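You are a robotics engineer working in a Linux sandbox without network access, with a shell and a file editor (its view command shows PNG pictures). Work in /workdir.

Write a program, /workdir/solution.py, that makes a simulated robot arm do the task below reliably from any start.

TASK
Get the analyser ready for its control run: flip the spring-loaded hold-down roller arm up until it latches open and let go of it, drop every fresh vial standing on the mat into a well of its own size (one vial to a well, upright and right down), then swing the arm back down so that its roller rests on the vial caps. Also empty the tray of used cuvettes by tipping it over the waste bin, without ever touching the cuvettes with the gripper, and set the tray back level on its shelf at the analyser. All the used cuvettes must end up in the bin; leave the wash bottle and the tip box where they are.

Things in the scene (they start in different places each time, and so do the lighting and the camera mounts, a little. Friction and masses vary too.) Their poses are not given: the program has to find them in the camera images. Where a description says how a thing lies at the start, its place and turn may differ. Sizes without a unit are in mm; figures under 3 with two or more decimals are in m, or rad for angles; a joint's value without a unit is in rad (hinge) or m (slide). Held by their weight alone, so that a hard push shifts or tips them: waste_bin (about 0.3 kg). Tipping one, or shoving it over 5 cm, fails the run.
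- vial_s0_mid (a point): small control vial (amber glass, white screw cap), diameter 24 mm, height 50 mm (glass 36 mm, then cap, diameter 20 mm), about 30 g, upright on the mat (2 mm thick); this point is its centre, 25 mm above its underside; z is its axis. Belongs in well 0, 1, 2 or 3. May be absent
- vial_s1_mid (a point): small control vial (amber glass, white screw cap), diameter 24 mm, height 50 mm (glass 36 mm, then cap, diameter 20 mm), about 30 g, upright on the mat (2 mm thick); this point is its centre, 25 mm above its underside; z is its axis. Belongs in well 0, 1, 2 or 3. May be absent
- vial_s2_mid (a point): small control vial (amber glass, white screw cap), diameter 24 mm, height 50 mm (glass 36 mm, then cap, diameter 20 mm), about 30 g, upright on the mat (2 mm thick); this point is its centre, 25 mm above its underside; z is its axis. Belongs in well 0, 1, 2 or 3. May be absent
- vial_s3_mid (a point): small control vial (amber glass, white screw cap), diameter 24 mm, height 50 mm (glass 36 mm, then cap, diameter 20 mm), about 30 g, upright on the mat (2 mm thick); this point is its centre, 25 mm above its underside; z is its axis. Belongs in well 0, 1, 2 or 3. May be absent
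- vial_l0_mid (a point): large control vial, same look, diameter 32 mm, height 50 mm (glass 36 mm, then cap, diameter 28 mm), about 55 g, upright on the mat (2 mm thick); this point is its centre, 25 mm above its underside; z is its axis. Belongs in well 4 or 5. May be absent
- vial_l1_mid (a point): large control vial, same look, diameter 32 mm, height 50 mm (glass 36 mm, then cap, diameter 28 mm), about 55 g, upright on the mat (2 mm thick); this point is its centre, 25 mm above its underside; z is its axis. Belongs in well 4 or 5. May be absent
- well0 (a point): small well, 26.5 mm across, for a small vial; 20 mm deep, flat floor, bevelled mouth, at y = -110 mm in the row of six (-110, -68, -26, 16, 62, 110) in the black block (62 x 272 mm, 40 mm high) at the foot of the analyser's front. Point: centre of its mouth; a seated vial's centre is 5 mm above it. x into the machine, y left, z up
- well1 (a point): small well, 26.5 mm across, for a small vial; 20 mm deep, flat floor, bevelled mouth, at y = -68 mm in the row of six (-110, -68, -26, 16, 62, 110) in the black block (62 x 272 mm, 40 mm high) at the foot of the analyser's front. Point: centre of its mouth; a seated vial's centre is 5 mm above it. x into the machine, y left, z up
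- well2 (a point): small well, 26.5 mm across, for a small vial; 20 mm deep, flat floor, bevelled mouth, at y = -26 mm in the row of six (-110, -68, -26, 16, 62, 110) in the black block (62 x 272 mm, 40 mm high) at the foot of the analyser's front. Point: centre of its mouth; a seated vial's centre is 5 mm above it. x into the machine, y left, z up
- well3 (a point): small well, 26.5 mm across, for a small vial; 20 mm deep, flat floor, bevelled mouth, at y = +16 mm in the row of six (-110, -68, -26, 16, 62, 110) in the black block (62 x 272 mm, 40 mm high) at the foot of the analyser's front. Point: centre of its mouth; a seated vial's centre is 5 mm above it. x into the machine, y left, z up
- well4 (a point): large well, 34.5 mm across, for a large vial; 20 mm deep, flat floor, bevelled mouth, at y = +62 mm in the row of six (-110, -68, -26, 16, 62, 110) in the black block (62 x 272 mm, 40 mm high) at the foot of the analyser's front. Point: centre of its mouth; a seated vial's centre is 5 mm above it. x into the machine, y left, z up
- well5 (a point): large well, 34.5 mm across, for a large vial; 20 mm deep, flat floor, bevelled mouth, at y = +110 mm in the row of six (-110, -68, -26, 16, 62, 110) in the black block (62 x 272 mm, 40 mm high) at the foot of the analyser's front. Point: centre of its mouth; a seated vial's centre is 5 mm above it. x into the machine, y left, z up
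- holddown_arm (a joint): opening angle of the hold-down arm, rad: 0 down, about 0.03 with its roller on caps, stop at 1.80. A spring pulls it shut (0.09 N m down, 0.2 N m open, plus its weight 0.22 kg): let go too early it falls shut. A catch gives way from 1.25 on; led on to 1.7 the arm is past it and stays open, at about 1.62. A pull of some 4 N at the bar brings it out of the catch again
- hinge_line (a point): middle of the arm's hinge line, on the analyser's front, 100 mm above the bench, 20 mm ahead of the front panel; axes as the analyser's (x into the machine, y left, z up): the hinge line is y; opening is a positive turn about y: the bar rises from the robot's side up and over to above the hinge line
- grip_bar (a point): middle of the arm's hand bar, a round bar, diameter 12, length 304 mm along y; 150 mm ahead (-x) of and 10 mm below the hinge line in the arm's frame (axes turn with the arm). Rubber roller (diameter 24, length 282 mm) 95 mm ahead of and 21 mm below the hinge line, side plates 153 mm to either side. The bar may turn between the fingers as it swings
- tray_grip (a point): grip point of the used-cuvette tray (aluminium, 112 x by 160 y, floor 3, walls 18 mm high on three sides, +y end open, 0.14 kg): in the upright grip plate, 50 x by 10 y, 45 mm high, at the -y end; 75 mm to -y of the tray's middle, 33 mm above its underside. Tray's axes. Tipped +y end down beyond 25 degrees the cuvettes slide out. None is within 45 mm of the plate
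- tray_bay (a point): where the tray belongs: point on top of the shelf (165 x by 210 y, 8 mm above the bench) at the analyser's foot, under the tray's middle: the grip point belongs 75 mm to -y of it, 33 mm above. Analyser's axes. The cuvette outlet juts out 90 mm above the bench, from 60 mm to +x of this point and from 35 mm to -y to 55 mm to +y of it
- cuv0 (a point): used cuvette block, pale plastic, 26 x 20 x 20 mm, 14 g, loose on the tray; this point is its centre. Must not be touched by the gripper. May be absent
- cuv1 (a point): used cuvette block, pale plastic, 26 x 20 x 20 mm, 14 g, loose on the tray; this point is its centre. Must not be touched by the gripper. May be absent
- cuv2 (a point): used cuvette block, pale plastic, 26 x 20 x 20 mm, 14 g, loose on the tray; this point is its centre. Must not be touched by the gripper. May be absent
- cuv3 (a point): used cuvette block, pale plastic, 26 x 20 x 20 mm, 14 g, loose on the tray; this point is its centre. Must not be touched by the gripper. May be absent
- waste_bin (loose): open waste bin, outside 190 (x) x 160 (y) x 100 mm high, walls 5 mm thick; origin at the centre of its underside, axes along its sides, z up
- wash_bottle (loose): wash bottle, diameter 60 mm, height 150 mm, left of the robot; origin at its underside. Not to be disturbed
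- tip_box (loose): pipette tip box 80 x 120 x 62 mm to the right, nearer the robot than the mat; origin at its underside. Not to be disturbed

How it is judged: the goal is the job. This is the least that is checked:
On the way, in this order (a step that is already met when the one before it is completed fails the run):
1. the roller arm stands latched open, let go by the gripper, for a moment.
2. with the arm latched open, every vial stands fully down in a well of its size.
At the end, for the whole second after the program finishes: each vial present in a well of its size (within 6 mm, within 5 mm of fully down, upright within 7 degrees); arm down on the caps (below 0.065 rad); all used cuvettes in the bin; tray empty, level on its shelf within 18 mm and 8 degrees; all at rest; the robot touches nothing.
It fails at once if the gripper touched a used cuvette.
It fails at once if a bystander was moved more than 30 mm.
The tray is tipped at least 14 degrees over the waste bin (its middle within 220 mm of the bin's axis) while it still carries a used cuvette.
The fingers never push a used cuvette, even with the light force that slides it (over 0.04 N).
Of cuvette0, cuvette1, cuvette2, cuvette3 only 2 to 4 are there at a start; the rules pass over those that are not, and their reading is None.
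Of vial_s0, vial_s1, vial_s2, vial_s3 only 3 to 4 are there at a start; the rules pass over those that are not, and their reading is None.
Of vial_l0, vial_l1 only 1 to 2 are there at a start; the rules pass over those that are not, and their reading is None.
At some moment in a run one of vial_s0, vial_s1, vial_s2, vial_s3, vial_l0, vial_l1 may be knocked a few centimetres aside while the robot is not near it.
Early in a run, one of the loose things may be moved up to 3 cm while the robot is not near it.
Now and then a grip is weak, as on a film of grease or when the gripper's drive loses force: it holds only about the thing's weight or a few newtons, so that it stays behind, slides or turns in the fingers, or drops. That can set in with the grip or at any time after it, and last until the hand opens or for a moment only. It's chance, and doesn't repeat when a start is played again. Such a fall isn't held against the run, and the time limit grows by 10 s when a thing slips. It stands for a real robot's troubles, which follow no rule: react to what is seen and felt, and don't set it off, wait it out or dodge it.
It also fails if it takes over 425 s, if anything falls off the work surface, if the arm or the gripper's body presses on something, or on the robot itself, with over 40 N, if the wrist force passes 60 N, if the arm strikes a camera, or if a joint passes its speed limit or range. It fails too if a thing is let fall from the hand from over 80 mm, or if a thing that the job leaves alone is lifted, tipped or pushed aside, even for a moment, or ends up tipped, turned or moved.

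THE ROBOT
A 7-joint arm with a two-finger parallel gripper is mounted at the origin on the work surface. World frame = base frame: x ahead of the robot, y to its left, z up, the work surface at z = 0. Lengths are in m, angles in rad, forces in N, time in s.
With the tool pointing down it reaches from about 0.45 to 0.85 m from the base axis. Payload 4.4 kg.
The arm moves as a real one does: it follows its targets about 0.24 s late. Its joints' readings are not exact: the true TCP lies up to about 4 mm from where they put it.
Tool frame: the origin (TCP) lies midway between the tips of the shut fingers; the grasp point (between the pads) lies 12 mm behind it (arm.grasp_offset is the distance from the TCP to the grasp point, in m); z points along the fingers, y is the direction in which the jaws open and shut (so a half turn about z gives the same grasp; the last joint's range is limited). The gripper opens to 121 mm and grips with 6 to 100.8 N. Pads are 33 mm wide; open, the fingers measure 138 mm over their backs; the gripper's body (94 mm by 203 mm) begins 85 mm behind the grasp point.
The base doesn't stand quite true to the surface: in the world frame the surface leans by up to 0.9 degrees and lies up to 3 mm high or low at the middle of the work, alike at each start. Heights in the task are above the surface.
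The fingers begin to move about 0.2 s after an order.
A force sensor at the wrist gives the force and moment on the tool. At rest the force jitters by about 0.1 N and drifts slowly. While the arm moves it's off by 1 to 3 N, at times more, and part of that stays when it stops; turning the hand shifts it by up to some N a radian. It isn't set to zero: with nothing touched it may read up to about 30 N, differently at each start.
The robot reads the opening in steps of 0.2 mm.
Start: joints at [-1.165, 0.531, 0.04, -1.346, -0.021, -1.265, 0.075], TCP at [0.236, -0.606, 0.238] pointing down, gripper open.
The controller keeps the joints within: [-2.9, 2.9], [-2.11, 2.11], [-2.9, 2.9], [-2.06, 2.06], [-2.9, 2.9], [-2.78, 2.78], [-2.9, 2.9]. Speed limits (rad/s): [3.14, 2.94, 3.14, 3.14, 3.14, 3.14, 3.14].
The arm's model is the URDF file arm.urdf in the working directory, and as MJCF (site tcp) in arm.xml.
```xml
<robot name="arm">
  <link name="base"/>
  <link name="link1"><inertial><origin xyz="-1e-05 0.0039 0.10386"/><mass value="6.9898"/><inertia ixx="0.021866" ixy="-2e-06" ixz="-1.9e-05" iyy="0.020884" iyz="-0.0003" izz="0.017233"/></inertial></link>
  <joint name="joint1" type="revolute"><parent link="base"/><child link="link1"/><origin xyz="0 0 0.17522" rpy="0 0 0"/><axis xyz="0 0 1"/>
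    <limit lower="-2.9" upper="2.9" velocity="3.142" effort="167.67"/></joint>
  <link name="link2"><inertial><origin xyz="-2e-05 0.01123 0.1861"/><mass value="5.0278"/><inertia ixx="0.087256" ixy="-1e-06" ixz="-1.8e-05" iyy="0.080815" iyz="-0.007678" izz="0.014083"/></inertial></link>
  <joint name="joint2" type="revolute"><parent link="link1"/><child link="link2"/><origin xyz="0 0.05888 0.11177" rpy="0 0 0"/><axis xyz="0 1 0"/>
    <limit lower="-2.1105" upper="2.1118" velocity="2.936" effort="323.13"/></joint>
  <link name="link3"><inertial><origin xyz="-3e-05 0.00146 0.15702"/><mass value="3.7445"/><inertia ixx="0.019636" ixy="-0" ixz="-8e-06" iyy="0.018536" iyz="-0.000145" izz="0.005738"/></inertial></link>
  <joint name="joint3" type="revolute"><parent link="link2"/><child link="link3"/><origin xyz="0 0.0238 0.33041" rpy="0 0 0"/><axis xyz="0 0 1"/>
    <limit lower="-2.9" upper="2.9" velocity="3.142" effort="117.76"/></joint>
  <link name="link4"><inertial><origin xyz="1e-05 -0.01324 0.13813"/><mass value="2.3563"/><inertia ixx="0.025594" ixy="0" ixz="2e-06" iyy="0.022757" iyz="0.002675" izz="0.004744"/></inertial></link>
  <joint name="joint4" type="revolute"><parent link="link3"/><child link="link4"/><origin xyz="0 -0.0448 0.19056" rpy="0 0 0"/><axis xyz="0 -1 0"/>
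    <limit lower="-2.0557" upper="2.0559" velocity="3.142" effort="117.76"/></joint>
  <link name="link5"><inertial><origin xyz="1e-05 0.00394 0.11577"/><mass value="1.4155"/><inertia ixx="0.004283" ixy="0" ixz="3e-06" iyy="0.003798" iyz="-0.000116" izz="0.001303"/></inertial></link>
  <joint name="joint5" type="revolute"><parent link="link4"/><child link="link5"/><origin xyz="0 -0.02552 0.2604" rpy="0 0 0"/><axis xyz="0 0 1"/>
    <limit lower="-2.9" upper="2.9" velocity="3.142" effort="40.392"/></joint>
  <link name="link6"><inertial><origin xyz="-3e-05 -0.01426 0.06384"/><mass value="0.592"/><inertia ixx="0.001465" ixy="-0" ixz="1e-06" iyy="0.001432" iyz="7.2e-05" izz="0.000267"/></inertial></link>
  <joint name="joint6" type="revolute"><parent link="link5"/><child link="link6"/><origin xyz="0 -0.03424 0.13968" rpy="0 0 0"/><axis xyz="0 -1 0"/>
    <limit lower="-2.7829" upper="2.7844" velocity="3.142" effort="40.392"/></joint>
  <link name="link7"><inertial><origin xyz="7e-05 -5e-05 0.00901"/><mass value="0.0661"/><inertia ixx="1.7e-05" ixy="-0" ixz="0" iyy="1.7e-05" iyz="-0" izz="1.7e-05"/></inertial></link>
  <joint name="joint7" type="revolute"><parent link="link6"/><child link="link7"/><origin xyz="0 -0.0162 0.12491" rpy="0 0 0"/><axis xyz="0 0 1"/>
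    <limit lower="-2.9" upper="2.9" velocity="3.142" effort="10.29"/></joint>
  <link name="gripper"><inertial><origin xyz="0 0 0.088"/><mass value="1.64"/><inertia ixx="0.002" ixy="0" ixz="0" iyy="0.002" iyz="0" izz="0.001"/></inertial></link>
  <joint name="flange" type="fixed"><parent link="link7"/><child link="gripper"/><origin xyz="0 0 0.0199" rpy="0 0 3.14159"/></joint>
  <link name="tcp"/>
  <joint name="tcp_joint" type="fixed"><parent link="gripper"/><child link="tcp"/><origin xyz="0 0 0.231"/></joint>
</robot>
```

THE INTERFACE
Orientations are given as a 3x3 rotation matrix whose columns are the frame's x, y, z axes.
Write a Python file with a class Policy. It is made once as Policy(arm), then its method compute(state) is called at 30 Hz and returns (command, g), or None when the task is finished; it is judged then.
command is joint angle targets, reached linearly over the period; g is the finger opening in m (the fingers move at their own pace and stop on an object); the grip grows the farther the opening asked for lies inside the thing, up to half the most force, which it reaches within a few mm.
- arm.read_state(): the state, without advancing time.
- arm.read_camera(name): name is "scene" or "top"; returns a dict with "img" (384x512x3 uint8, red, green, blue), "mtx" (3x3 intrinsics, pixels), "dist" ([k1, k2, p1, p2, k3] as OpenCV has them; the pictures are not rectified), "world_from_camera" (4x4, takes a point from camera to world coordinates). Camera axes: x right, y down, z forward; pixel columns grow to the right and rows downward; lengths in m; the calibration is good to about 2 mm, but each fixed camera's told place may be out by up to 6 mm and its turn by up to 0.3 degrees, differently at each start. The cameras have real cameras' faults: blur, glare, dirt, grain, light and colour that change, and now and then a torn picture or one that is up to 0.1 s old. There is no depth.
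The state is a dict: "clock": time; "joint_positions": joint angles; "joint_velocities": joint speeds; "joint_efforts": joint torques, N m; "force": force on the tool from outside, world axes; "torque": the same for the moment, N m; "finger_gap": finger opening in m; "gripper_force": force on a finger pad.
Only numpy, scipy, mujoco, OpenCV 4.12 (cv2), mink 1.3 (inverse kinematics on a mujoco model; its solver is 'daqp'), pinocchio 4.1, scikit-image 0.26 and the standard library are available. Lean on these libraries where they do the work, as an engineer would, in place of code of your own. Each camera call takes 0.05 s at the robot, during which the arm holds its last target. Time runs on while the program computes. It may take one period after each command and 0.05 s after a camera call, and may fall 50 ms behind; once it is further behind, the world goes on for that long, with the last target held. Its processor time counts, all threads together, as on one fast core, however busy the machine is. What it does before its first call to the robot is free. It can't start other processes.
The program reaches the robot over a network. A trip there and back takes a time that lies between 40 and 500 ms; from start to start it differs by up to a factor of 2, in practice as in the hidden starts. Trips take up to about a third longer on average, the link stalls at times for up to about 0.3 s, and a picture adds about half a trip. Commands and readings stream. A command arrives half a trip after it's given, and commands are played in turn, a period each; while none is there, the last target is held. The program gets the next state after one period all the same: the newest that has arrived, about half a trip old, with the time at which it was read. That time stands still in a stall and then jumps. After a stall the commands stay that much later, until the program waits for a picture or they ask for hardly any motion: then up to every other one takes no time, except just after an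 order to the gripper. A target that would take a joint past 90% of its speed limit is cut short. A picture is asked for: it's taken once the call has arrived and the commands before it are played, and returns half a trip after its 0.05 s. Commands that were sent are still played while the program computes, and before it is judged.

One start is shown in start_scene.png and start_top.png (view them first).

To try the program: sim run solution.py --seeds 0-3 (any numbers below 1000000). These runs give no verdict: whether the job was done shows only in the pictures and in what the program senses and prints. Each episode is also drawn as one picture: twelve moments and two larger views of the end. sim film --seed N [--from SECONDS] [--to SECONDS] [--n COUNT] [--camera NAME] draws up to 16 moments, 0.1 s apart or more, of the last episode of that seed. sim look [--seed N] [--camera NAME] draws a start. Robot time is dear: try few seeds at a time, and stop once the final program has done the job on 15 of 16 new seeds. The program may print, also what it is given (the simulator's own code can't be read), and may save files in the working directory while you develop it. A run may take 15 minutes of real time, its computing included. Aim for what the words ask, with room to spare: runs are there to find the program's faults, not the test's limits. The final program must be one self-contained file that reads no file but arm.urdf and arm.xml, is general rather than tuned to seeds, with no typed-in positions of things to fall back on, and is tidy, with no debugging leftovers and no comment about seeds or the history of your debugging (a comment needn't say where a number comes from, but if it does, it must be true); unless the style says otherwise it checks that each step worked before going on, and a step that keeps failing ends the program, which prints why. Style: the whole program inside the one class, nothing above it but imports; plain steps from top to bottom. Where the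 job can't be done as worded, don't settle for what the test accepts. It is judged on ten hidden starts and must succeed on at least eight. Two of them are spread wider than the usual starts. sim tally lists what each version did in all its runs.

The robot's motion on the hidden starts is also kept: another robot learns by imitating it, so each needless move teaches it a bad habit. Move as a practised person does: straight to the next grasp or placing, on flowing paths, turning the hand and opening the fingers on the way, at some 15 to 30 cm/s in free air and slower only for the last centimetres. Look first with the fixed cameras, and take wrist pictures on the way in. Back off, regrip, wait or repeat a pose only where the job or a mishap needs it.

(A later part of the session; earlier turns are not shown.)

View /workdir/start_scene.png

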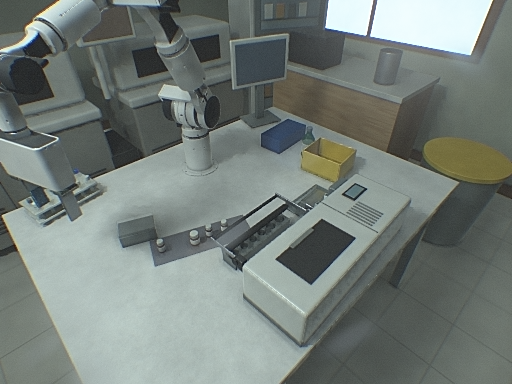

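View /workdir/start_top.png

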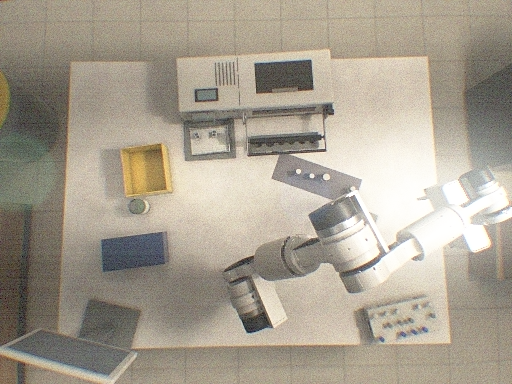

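```bash
cd /workdir/dev; python - <<'E'
s=open('see.py').read()
a=s.index("    def fit_cap")
s=s[:a]+'''    def fit_cap(self, view, middle, radius, sized):
        """Fits a circle to the rim of a white cap: its middle, its radius and how well it shows."""
        ring = self.circle(np.zeros(3), 1, 0, 345, 24, -1)
        white = self.sample(view["grey"], self.project(view, middle + 0.004 * ring[None, :, :3])).mean()
        for reach in (1.5, 1):
            places = middle + radius * ring[:, :3]
            pixels, normals, weights = self.find_edges(view, places, ring[:, 3:6], ring[:, 6], reach, 0.2 * white)
            here = self.project(view, places)
            misses = ((pixels - here) * normals).sum(1)
            slopes = np.transpose([((self.project(view, places + 0.001 * way) - here) * normals).sum(1)
                                   for way in (*np.eye(3)[:2], ring[:, :3])])
            change, stiffness = np.zeros(3), np.diag([0.01, 0.01, 5 if sized else 0.2])
            for _ in range(3):
                trust = weights ** 2 / (1 + ((misses - slopes @ change) / 0.3) ** 2)
                change = np.linalg.solve(slopes.T * trust @ slopes + stiffness, slopes.T * trust @ misses)
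            middle, radius = middle + 0.001 * np.r_[change[:2], 0], radius + 0.001 * change[2]
        return middle, radius, trust.mean(), white

    def find_caps(self, view):
        """What looks like the cap of a vial standing in front of the block; "sure" if it is one."""
        top = self.MAT_TOP + self.VIAL_HEIGHT
        xs, ys = np.arange(-0.39, -0.125, 0.002), np.arange(-0.5, 0.3, 0.002)
        plan = self.plan_view(view, view["grey"], xs, ys, top)
        slope = np.array(np.gradient(cv2.GaussianBlur(np.log(plan + 12), (0, 0), 0.8)))
        slope /= np.sqrt((slope ** 2).sum(0) + 0.05 ** 2)
        out = np.mgrid[-9:10, -9:10] * 0.002
        distance = np.hypot(*out) + 1e-9
        radii, roundness = {self.SMALL: 0.0094, self.LARGE: 0.0135}, {}
        for size, radius in radii.items():
            rim = np.exp(-((distance - radius) / 0.0015) ** 2)
            roundness[size] = sum(cv2.filter2D(slope[k], -1, -out[k] / distance * rim / rim.sum()) for k in (0, 1))
        best = np.maximum(*roundness.values())
        caps = []
        for i, j in zip(*np.nonzero((best == maximum_filter(best, 11)) & (best > 0.45))):
            bench = np.percentile(plan[max(i - 30, 0):i + 30, max(j - 30, 0):j + 30], 85)
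            if plan[i, j] < 0.8 * bench or xs[i] > -0.14:
                continue
            size = max(radii, key=lambda size: roundness[size][i, j])
            middle, radius, _, _ = self.fit_cap(view, np.array([xs[i], ys[j], top]), radii[size], sized=False)
            size = self.LARGE if radius > 0.0115 else self.SMALL
            middle, _, quality, white = self.fit_cap(view, middle, radii[size], sized=True)
            if quality < 0.35 or not self.visible(view, middle[None])[0]:
                continue
            bearing = np.degrees(np.arctan2(*(view["place"] - middle)[1::-1]))
            bands = np.array([self.circle([*middle[:2], z], size / 2, bearing - 45, bearing + 45, 5, 0)[:, :3]
                              for z in (0.036, 0.019, 0.004)])
            shoulder, label, foot = self.sample(view["grey"], self.project(view, bands)).mean(1) / white
            if view["name"] == "top":
                sure = quality > 0.68
            else:
                banded = label - shoulder > 0.06 and label - foot > 0.04 and shoulder < 0.68
                sure = white > 0.9 * bench and (banded or (quality > 0.85 and white > bench))
            caps.append({"place": middle[:2], "size": size, "sure": sure, "dbg": np.array([quality,white/bench,shoulder,label,foot])})
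        return caps

    # ------------------------------------------------------------------ tray and bin

    def find_tray(self, view):
        """The tray's (x, y, yaw) on or near its shelf, or None."""
        outline = self.rectangle(-0.056, 0.056, -0.08, 0.08, self.BAY[2] + 0.018, 12, -1)
        outline[24:36, 2], outline[36:, 2] = self.BAY[2] + 0.003, self.BAY[2] + 0.010
        pose, steps = np.r_[self.BAY[:2], 0], np.arange(-10, 11)
        for shift, turn in ((0.004, 0.035), (0.0005, 0.004)):
            pose, score = self.search_outline(view, outline, pose[0] + shift * steps, pose[1] + shift * steps, pose[2] + turn * steps)
        self.dbg = score
        return pose if score > 0.3 else None

    def count_cuvettes(self, view, tray):
        """Counts the cuvettes on the tray by the dark cells in their tops."""
        xs, ys = np.arange(-0.046, 0.047, 0.002), np.arange(-0.056, 0.073, 0.002)
        grid = np.dstack(np.broadcast_arrays(xs[:, None], ys, 0.031)) @ self.turned(tray[2]).T + [*tray[:2], 0]
        plan = cv2.GaussianBlur(np.log(self.sample(view["grey"], self.project(view, grid)) + 12), (0, 0), 0.8)
        cells = cv2.morphologyEx(plan, cv2.MORPH_BLACKHAT, np.ones((7, 7)))
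        self.dbg = np.sort(cells[cells == maximum_filter(cells, 13)])[::-1][:6]
        return int(((cells == maximum_filter(cells, 13)) & (cells > 0.22)).sum())

    def find_bin(self, view):
        """The yellow bin's (x, y, yaw), or None. Its footprint is what is yellow at both foot and rim level."""
        red, green, blue = np.moveaxis(cv2.GaussianBlur(view["img"], (0, 0), 1), 2, 0)
        xs, ys = np.arange(-0.55, 0.2, 0.004), np.arange(0.2, 0.95, 0.004)
        yellow = (np.minimum(red, green) - blue) / (red + green + 20)
        plan = np.minimum(*(self.plan_view(view, yellow, xs, ys, height) for height in (0.0, 0.1)))
        level = (np.median(plan) + np.percentile(plan, 97)) / 2
        mask = cv2.morphologyEx(np.uint8(plan > level), cv2.MORPH_OPEN, np.ones((3, 3)))
        for outline in cv2.findContours(mask, cv2.RETR_EXTERNAL, cv2.CHAIN_APPROX_SIMPLE)[0]:
            corners = cv2.boxPoints(cv2.minAreaRect(outline))[:, ::-1] * 0.004 + [xs[0], ys[0]]
            short, long = sorted(np.diff(corners[:3], axis=0), key=np.linalg.norm)
            if abs(np.linalg.norm(long) - 0.187) < 0.022 and abs(np.linalg.norm(short) - 0.157) < 0.022:
                self.dbg = np.linalg.norm(long), np.linalg.norm(short)
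                return np.r_[corners.mean(0), (np.arctan2(long[1], long[0]) + np.pi / 4) % (np.pi / 2) - np.pi / 4]
        return None
'''
open('see.py','w').write(s)
E
cat > t1.py <<'E'
src=open('head.py').read()+open('see.py').read()+"\n    def job(s): yield\n"
from off import *
P=policy(src); ims=[]
for s in range(16):
    p,v=start(P,s); ok=p.find_analyser(v); t1=time.process_time()
    A,B=[p.find_caps(w) for w in v]; t2=time.process_time()
    tr=p.find_tray(v[1]); sc=p.dbg; n=p.count_cuvettes(v[1],tr); cd=p.dbg; b=p.find_bin(v[1])
    print('SEED',s,'t %.2f %.2f'%(t2-t1,time.process_time()-t2),'tray',(tr-[*p.BAY[:2],0])*1e3,round(sc,2),n,cd,'bin',b,np.array(p.dbg)*1e3,b is not None and (p.axes@[*b[:2],0]+p.origin)[:2])
    print('   top',[(*(f['place']*1e3).round().tolist(),f['size'],round(float(f['dbg'][0]),2)) for f in B if f['dbg'][0]>.5])
    for f in A:
        d=min([f['place']-o['place'] for o in B if o['sure']],key=np.linalg.norm); m=np.linalg.norm(d)<.008
        if f['sure'] or m: print('      S',(f['place']*1e3).round(),f['size'],f['sure'],f['dbg'],d*1e3 if m else '')
    xs,ys=np.arange(.03,-.17,-.00066),np.arange(.43,.17,-.00066); im=p.plan_view(v[1],v[1]['img'],xs,ys,.02); im*=120/im.mean()
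    c=np.array([[-56,-80],[56,-80],[56,80],[-56,80]])*1e-3@p.turned(tr[2])[:2,:2].T+tr[:2]
    cv2.polylines(im,[(([.03,.43]-c)/.00066)[:,::-1].round().astype(np.int32)],True,(255,0,0)); ims.append(im)
save('m',np.vstack([np.hstack(ims[i*4:i*4+4]) for i in range(4)]))
E
OMP_NUM_THREADS=1 python t1.py
cat > t3.py <<'E'
src=open('head.py').read()+open('see.py').read()+"\n    def job(s): yield\n"
from off import *
from scipy.optimize import least_squares
P=policy(src); p,v=start(P,2); p.find_analyser(v); L,pics=loadlog('e1_2'); V=[]
for f in pics[2:]:
    p.arm.f={f['cam']:f}; p.arm.st=f['st']; V.append(p.picture(f['cam']))
def mod(g): return p.rectangle(-g[0],g[0],-g[1],g[1],g[2],10,1)
g=np.array([.025,.097,-.231,0,0,0])
def pts(w,g):
    t,R=p.hand_frame(w['joints']); M=mod(g); M[:,3:6]*=-1
    return M[:,:3]@R.T+t+g[3:],M[:,3:6]@R.T
for r in (3,2,1.5):
    E=[]
    for w in V:
        a,b=pts(w,g); e=p.find_edges(w,a,b,np.ones(40),r); E.append((e[0],e[1],e[2]*p.visible(w,a,False)))
    o=least_squares(lambda g:np.concatenate([((p.project(w,pts(w,g)[0])-e[0])*e[1]).sum(1)*e[2]/.3 for w,e in zip(V,E)]+[g[3:]/.004,[(g[2]+.231)/.0001]]),g,loss='cauchy',x_scale=.001); g=o.x; print(g*1e3)
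for w,e in zip(V,E):
    r=((p.project(w,pts(w,g)[0])-e[0])*e[1]).sum(1); print(w['name'],[(int((e[2][k:k+10]>.5).sum()),round(float(np.median(r[k:k+10][e[2][k:k+10]>.5])),2)) for k in (0,10,20,30) ])
E
python t3.py 2>&1 | grep -v -i warn
```

View /workdir/pics/m.png

```text
SEED 0 t 0.37 0.17 tray [-1.  5. 27.] 0.9 3 [0.49 0.44 0.42 0.14 0.13 0.1 ] bin [-0.29  0.61  0.11] [189.06 151.95] [0.41 0.45]
   top [(-200.0, -71.0, 0.024, 0.94), (-198.0, 35.0, 0.024, 0.92), (-190.0, -237.0, 0.032, 0.85), (-189.0, -127.0, 0.024, 0.94), (-185.0, -18.0, 0.032, 0.86), (-179.0, -182.0, 0.024, 0.94)]
      S [-200.  -71.] 0.024 True [0.79 1.1  0.21 0.38 0.26] [ 0.04 -0.73]
      S [-197.   33.] 0.024 False [0.67 1.07 0.38 0.4  0.29] [ 1.53 -2.12]
      S [-190. -239.] 0.032 True [0.92 1.11 0.4  0.48 0.33] [ 0.6 -1.1]
      S [-179. -183.] 0.024 True [0.95 1.15 0.31 0.45 0.25] [ 0.38 -0.63]
SEED 1 t 0.31 0.16 tray [-6.  0. -4.] 0.81 5 [0.48 0.44 0.41 0.41 0.3  0.16] bin [-0.25  0.53  0.07] [187.34 149.07] [0.38 0.36]
   top [(-263.0, 3.0, 0.024, 0.97)]
      S [-269. -168.] 0.024 True [0.86 0.95 0.34 0.5  0.37] 
      S [-265. -111.] 0.032 True [0.89 1.1  0.32 0.46 0.32] 
      S [-264. -215.] 0.024 True [0.66 0.92 0.39 0.5  0.34] 
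      S [-264.    3.] 0.024 True [0.95 1.26 0.33 0.4  0.26] [-0.8   0.53]
      S [-190.   59.] 0.024 True [0.46 1.01 0.64 0.95 0.88] 
SEED 2 t 0.21 0.10 tray [ -1.5   4.  -70. ] 0.8 6 [0.54 0.49 0.46 0.41 0.37 0.31] bin [-0.27  0.6   0.  ] [184. 148.] [0.41 0.44]
   top [(-225.0, -99.0, 0.024, 0.94), (-216.0, -45.0, 0.024, 0.96), (-214.0, 9.0, 0.024, 0.91), (-198.0, 123.0, 0.032, 0.93)]
      S [-225.  -99.] 0.024 True [0.93 1.05 0.24 0.25 0.39] [-0.61 -0.46]
      S [-216.  -45.] 0.024 True [0.96 1.1  0.19 0.28 0.24] [0.1  0.12]
      S [-214.    9.] 0.024 False [0.79 1.05 0.22 0.23 0.31] [ 0.26 -0.66]
      S [-199.  120.] 0.024 True [0.4  1.05 0.25 0.34 0.19] [-1.39 -3.64]
SEED 3 t 0.23 0.11 tray [ -7.   0. -39.] 0.95 5 [0.43 0.4  0.33 0.31 0.26 0.22] bin [-0.07  0.52  0.05] [187.22 153.54] [0.55 0.37]
   top [(-203.0, -103.0, 0.024, 0.97), (-202.0, -43.0, 0.032, 0.93), (-203.0, 62.0, 0.024, 0.89), (-194.0, 6.0, 0.024, 0.93), (-190.0, 117.0, 0.032, 0.95)]
      S [-219. -155.] 0.024 True [0.74 1.13 0.51 0.63 0.39] 
      S [-203. -103.] 0.024 True [0.82 1.13 0.27 0.47 0.42] [-0.47 -0.21]
      S [-202.  -44.] 0.032 True [0.88 1.11 0.28 0.4  0.34] [-0.55 -0.43]
      S [-202.   60.] 0.024 True [0.89 1.16 0.37 0.33 0.32] [ 0.99 -1.41]
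      S [-195.    6.] 0.024 True [0.64 1.16 0.3  0.49 0.28] [-0.85  0.09]
SEED 4 t 0.24 0.12 tray [-4.5  6.5 27. ] 0.59 6 [0.49 0.48 0.46 0.31 0.29 0.28] bin [-0.15  0.57 -0.06] [184.89 156.94] [0.5 0.5]
   top [(-233.0, -140.0, 0.024, 0.92), (-212.0, -32.0, 0.024, 0.98)]
      S [-254. -305.] 0.024 True [0.94 1.71 0.23 0.52 0.26] 
      S [-234. -199.] 0.032 True [0.95 1.   0.32 0.45 0.26] 
      S [-233. -142.] 0.024 True [0.78 1.06 0.33 0.43 0.31] [ 0.85 -1.3 ]
      S [-211.  -34.] 0.024 False [0.66 1.12 0.38 0.17 0.36] [ 1.15 -2.03]
SEED 5 t 0.22 0.16 tray [ -8.5  -0.5 -62. ] 0.82 6 [0.48 0.43 0.41 0.4  0.34 0.27] bin [-0.27  0.58 -0.07] [189.18 148.47] [0.41 0.43]
   top [(-251.0, 7.0, 0.032, 0.94), (-250.0, 63.0, 0.024, 0.95), (-232.0, -106.0, 0.024, 0.94), (-231.0, -51.0, 0.024, 0.96), (-218.0, -214.0, 0.024, 0.91)]
      S [-251.    6.] 0.032 False [0.64 1.   0.29 0.33 0.16] [ 0.15 -0.9 ]
      S [-250.   61.] 0.024 True [0.44 1.03 0.2  0.35 0.21] [-0.66 -1.93]
      S [-231.  -52.] 0.024 True [0.84 1.08 0.27 0.42 0.21] [-0.15 -0.32]
      S [-231. -107.] 0.024 True [0.85 1.06 0.25 0.43 0.3 ] [ 0.74 -0.91]
      S [-217. -215.] 0.024 True [0.82 1.04 0.32 0.49 0.3 ] [ 0.91 -1.27]
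SEED 6 t 0.35 0.18 tray [-2.  4. -4.] 0.8 4 [0.57 0.53 0.5  0.23 0.18 0.16] bin [-0.18  0.61  0.  ] [188. 152.] [0.47 0.52]
   top [(-222.0, -80.0, 0.024, 0.92), (-215.0, -131.0, 0.024, 0.95), (-202.0, -188.0, 0.024, 0.93), (-191.0, -237.0, 0.032, 0.91), (-158.0, -344.0, 0.024, 0.84), (-157.0, -289.0, 0.032, 0.94)]
      S [-221.  -80.] 0.024 False [0.51 0.98 0.38 0.38 0.48] [ 1.22 -0.66]
      S [-214. -131.] 0.024 True [0.68 1.03 0.35 0.42 0.34] [ 0.82 -0.66]
      S [-201. -188.] 0.024 True [0.76 1.05 0.29 0.39 0.3 ] [ 0.81 -0.38]
      S [-196.  -68.] 0.024 True [0.37 1.04 0.39 0.53 0.48] 
      S [-189. -237.] 0.032 True [0.72 1.03 0.29 0.45 0.3 ] [ 1.55 -0.5 ]
      S [-157. -344.] 0.024 True [0.73 1.06 0.29 0.46 0.28] [ 0.88 -0.1 ]
      S [-156. -290.] 0.032 True [0.83 1.01 0.28 0.48 0.29] [ 0.95 -0.22]
SEED 7 t 0.34 0.17 tray [-7.   6.5 19. ] 0.95 3 [0.46 0.44 0.44 0.19 0.16 0.13] bin [-0.2   0.57  0.05] [177.18 150.21] [0.48 0.42]
   top [(-235.0, -4.0, 0.032, 0.97), (-225.0, -54.0, 0.024, 0.95), (-222.0, -109.0, 0.024, 0.97), (-200.0, -159.0, 0.032, 0.97), (-180.0, -216.0, 0.024, 0.96), (-173.0, -270.0, 0.024, 0.98)]
      S [-236.   -4.] 0.032 True [0.53 1.08 0.35 0.52 0.35] [-1.08 -0.05]
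      S [-226.  -54.] 0.024 True [0.92 1.21 0.36 0.32 0.33] [-1.11 -0.1 ]
      S [-221. -110.] 0.024 False [0.72 1.11 0.41 0.37 0.28] [ 1.12 -0.78]
      S [-202. -159.] 0.032 True [0.91 1.04 0.27 0.69 0.32] [-1.65 -0.14]
      S [-181. -217.] 0.024 True [0.76 1.11 0.37 0.68 0.34] [-0.76 -0.35]
      S [-174. -271.] 0.024 True [0.75 1.27 0.34 0.7  0.32] [-0.81 -1.01]
SEED 8 t 0.35 0.21 tray [  0.    0.5 -27. ] 0.95 2 [0.63 0.51 0.11 0.11 0.09 0.08] bin [-0.28  0.5  -0.03] [188.43 153.11] [0.34 0.4 ]
   top [(-237.0, -150.0, 0.024, 0.92), (-207.0, -102.0, 0.024, 0.97)]
      S [-331. -288.] 0.024 True [0.76 1.02 0.4  0.55 0.41] 
      S [-294. -247.] 0.032 True [0.81 1.   0.31 0.6  0.33] 
      S [-235. -150.] 0.024 True [0.61 1.02 0.46 0.56 0.45] [ 2.47 -0.79]
      S [-206. -103.] 0.024 False [0.47 1.01 0.6  0.63 0.42] [ 1.07 -0.78]
SEED 9 t 0.25 0.18 tray [-1.5  5.  62. ] 0.78 5 [0.45 0.42 0.42 0.36 0.31 0.19] bin [-0.14  0.56 -0.18] [188.59 151.88] [0.51 0.37]
   top [(-251.0, -216.0, 0.024, 0.85), (-252.0, 4.0, 0.024, 0.9), (-249.0, -50.0, 0.032, 0.91), (-236.0, -106.0, 0.024, 0.92)]
      S [-250. -216.] 0.024 True [0.74 1.11 0.36 0.6  0.34] [ 0.71 -0.74]
      S [-251.    4.] 0.024 True [0.71 1.1  0.22 0.55 0.26] [ 1.   -0.31]
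      S [-249.  -50.] 0.032 True [0.74 1.05 0.28 0.45 0.3 ] [ 0.46 -0.43]
      S [-236. -106.] 0.024 True [0.84 1.1  0.34 0.43 0.34] [ 0.54 -0.06]
SEED 10 t 0.27 0.17 tray [-5. -2. 86.] 0.91 3 [0.55 0.53 0.48 0.18 0.16 0.14] bin [-0.3   0.49  0.12] [190.45 149.09] [0.39 0.32]
   top [(-204.0, -46.0, 0.024, 0.95), (-196.0, -270.0, 0.024, 0.92), (-194.0, -211.0, 0.032, 0.96), (-192.0, -103.0, 0.032, 0.96), (-188.0, 10.0, 0.024, 0.93)]
      S [-204.  -46.] 0.024 False [0.81 1.2  0.33 0.27 0.24] [ 0.14 -0.07]
      S [-196. -271.] 0.024 True [0.95 1.2  0.28 0.55 0.29] [ 0.31 -0.81]
      S [-194. -212.] 0.032 True [0.86 1.11 0.24 0.47 0.28] [ 0.03 -0.66]
      S [-192. -104.] 0.032 True [0.58 1.08 0.26 0.47 0.35] [-0.   -0.43]
SEED 11 t 0.23 0.14 tray [ -6.    7.5 -43. ] 0.68 4 [0.35 0.32 0.31 0.22 0.11 0.09] bin [-0.28  0.47 -0.04] [193.55 160.5 ] [0.39 0.31]
   top [(-250.0, -14.0, 0.032, 0.9), (-208.0, -290.0, 0.024, 0.92)]
      S [-249.  -15.] 0.032 True [0.56 1.   0.27 0.45 0.26] [ 1.01 -0.97]
      S [-241. -129.] 0.024 True [0.91 1.06 0.23 0.38 0.23] 
      S [-230. -179.] 0.024 True [0.86 1.01 0.29 0.47 0.22] 
      S [-207. -289.] 0.024 True [0.93 1.62 0.21 0.5  0.22] [0.55 0.82]
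SEED 12 t 0.25 0.12 tray [ -5.  -2. -43.] 0.84 4 [0.53 0.52 0.45 0.45 0.2  0.11] bin [-0.2   0.52  0.  ] [184. 160.] [0.48 0.39]
   top [(-228.0, -29.0, 0.024, 0.92), (-222.0, -85.0, 0.032, 0.93), (-223.0, 26.0, 0.032, 0.91), (-221.0, 78.0, 0.024, 0.89), (-215.0, -138.0, 0.024, 0.96)]
      S [-227.  -30.] 0.024 True [0.77 1.15 0.37 0.59 0.23] [ 1.05 -1.16]
      S [-221.  -86.] 0.032 False [0.52 1.09 0.39 0.34 0.45] [ 0.17 -1.28]
      S [-223.   25.] 0.032 False [0.76 1.1  0.46 0.43 0.35] [-0.1  -0.99]
      S [-220.   77.] 0.024 False [0.71 1.17 0.48 0.34 0.35] [ 0.7  -1.56]
      S [-214. -139.] 0.024 True [0.56 1.11 0.34 0.79 0.43] [ 0.21 -1.69]
SEED 13 t 0.22 0.12 tray [-1.   1.5 51. ] 0.84 4 [0.42 0.41 0.41 0.31 0.16 0.15] bin [-0.29  0.55  0.  ] [192. 156.] [0.33 0.35]
   top [(-222.0, -122.0, 0.032, 0.94), (-197.0, 101.0, 0.024, 0.86), (-194.0, 149.0, 0.024, 0.93), (-191.0, 41.0, 0.024, 0.92)]
      S [-223. -122.] 0.032 True [0.94 1.   0.27 0.53 0.29] [-1.   -0.04]
      S [-197.  101.] 0.024 False [0.79 1.03 0.39 0.38 0.29] [ 0.55 -0.5 ]
      S [-193.   40.] 0.024 False [0.67 1.05 0.37 0.39 0.25] [-1.35 -0.29]
      S [-195.  149.] 0.024 False [0.4  1.04 0.34 0.38 0.25] [-1.46  0.37]
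SEED 14 t 0.29 0.11 tray [-1.5  4.5  0. ] 0.85 3 [0.39 0.39 0.33 0.14 0.12 0.12] bin [-0.24  0.58  0.  ] [180. 152.] [0.41 0.3 ]
   top [(-244.0, 55.0, 0.024, 0.94), (-231.0, -159.0, 0.032, 0.93), (-218.0, -102.0, 0.024, 0.97)]
      S [-243.   54.] 0.024 True [0.59 1.06 0.53 0.81 0.26] [ 0.82 -0.86]
      S [-241.    1.] 0.024 True [0.62 1.05 0.64 0.81 0.28] 
      S [-231. -160.] 0.032 True [0.61 1.15 0.53 0.85 0.43] [ 0.16 -0.84]
      S [-219. -102.] 0.024 False [0.79 1.23 0.38 0.22 0.29] [-1.24 -0.4 ]
SEED 15 t 0.38 0.19 tray [ -3.   -3.5 -19. ] 0.92 6 [0.51 0.44 0.41 0.41 0.25 0.22] bin [-0.24  0.61  0.17] [182.15 158.48] [0.46 0.47]
   top [(-255.0, -82.0, 0.024, 0.98), (-241.0, 30.0, 0.032, 0.94), (-214.0, 83.0, 0.024, 0.93)]
      S [-254.  -82.] 0.024 True [0.44 1.06 0.4  0.75 0.39] [ 0.36 -0.06]
      S [-251. -139.] 0.024 True [0.65 1.   0.5  0.79 0.44] 
      S [-241.   29.] 0.032 True [0.5  1.08 0.55 0.79 0.29] [ 0.96 -0.71]
      S [-214.   83.] 0.024 False [0.83 1.15 0.28 0.3  0.34] [0.01 0.09]
  return _methods._mean(a, axis=axis, dtype=dtype,
  ret = ret.dtype.type(ret / rcount)
[  26.35   95.97 -231.     -0.75    3.52   -1.85]
[  26.31   95.9  -231.     -0.79    3.54   -1.88]
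[  26.32   95.9  -231.     -0.78    3.53   -1.88]
scene [(10, 0.07), (8, 0.12), (8, -0.11), (4, 0.0)]
scene [(10, 0.03), (8, 0.09), (8, -0.09), (4, -0.03)]
top [(0, nan), (2, 1.06), (4, 0.13), (0, nan)]
top [(0, nan), (2, 1.0), (5, 0.27), (0, nan)]
scene [(10, 0.02), (8, 0.04), (8, -0.09), (4, 0.0)]
scene [(10, 0.03), (8, 0.02), (8, -0.08), (4, -0.0)]
top [(0, nan), (2, 1.06), (5, 0.24), (0, nan)]
top [(0, nan), (2, 1.11), (4, 0.27), (0, nan)]
scene [(10, 0.04), (8, 0.06), (10, 0.33), (4, 0.26)]
scene [(10, 0.04), (8, 0.06), (10, 0.33), (4, 0.27)]
top [(0, nan), (2, 0.87), (4, -0.04), (0, nan)]
top [(0, nan), (2, 0.87), (4, -0.03), (0, nan)]
scene [(10, -0.33), (9, 0.01), (10, -0.19), (4, -0.29)]
scene [(10, -0.22), (9, -0.12), (10, -0.29), (4, -0.16)]
scene [(10, -0.2), (9, -0.12), (10, -0.34), (4, -0.1)]
top [(6, 0.06), (0, nan), (9, -0.05), (3, -0.27)]
top [(6, 0.09), (0, nan), (9, -0.01), (3, -0.01)]
top [(6, 0.07), (0, nan), (9, 0.08), (3, -0.17)]
```

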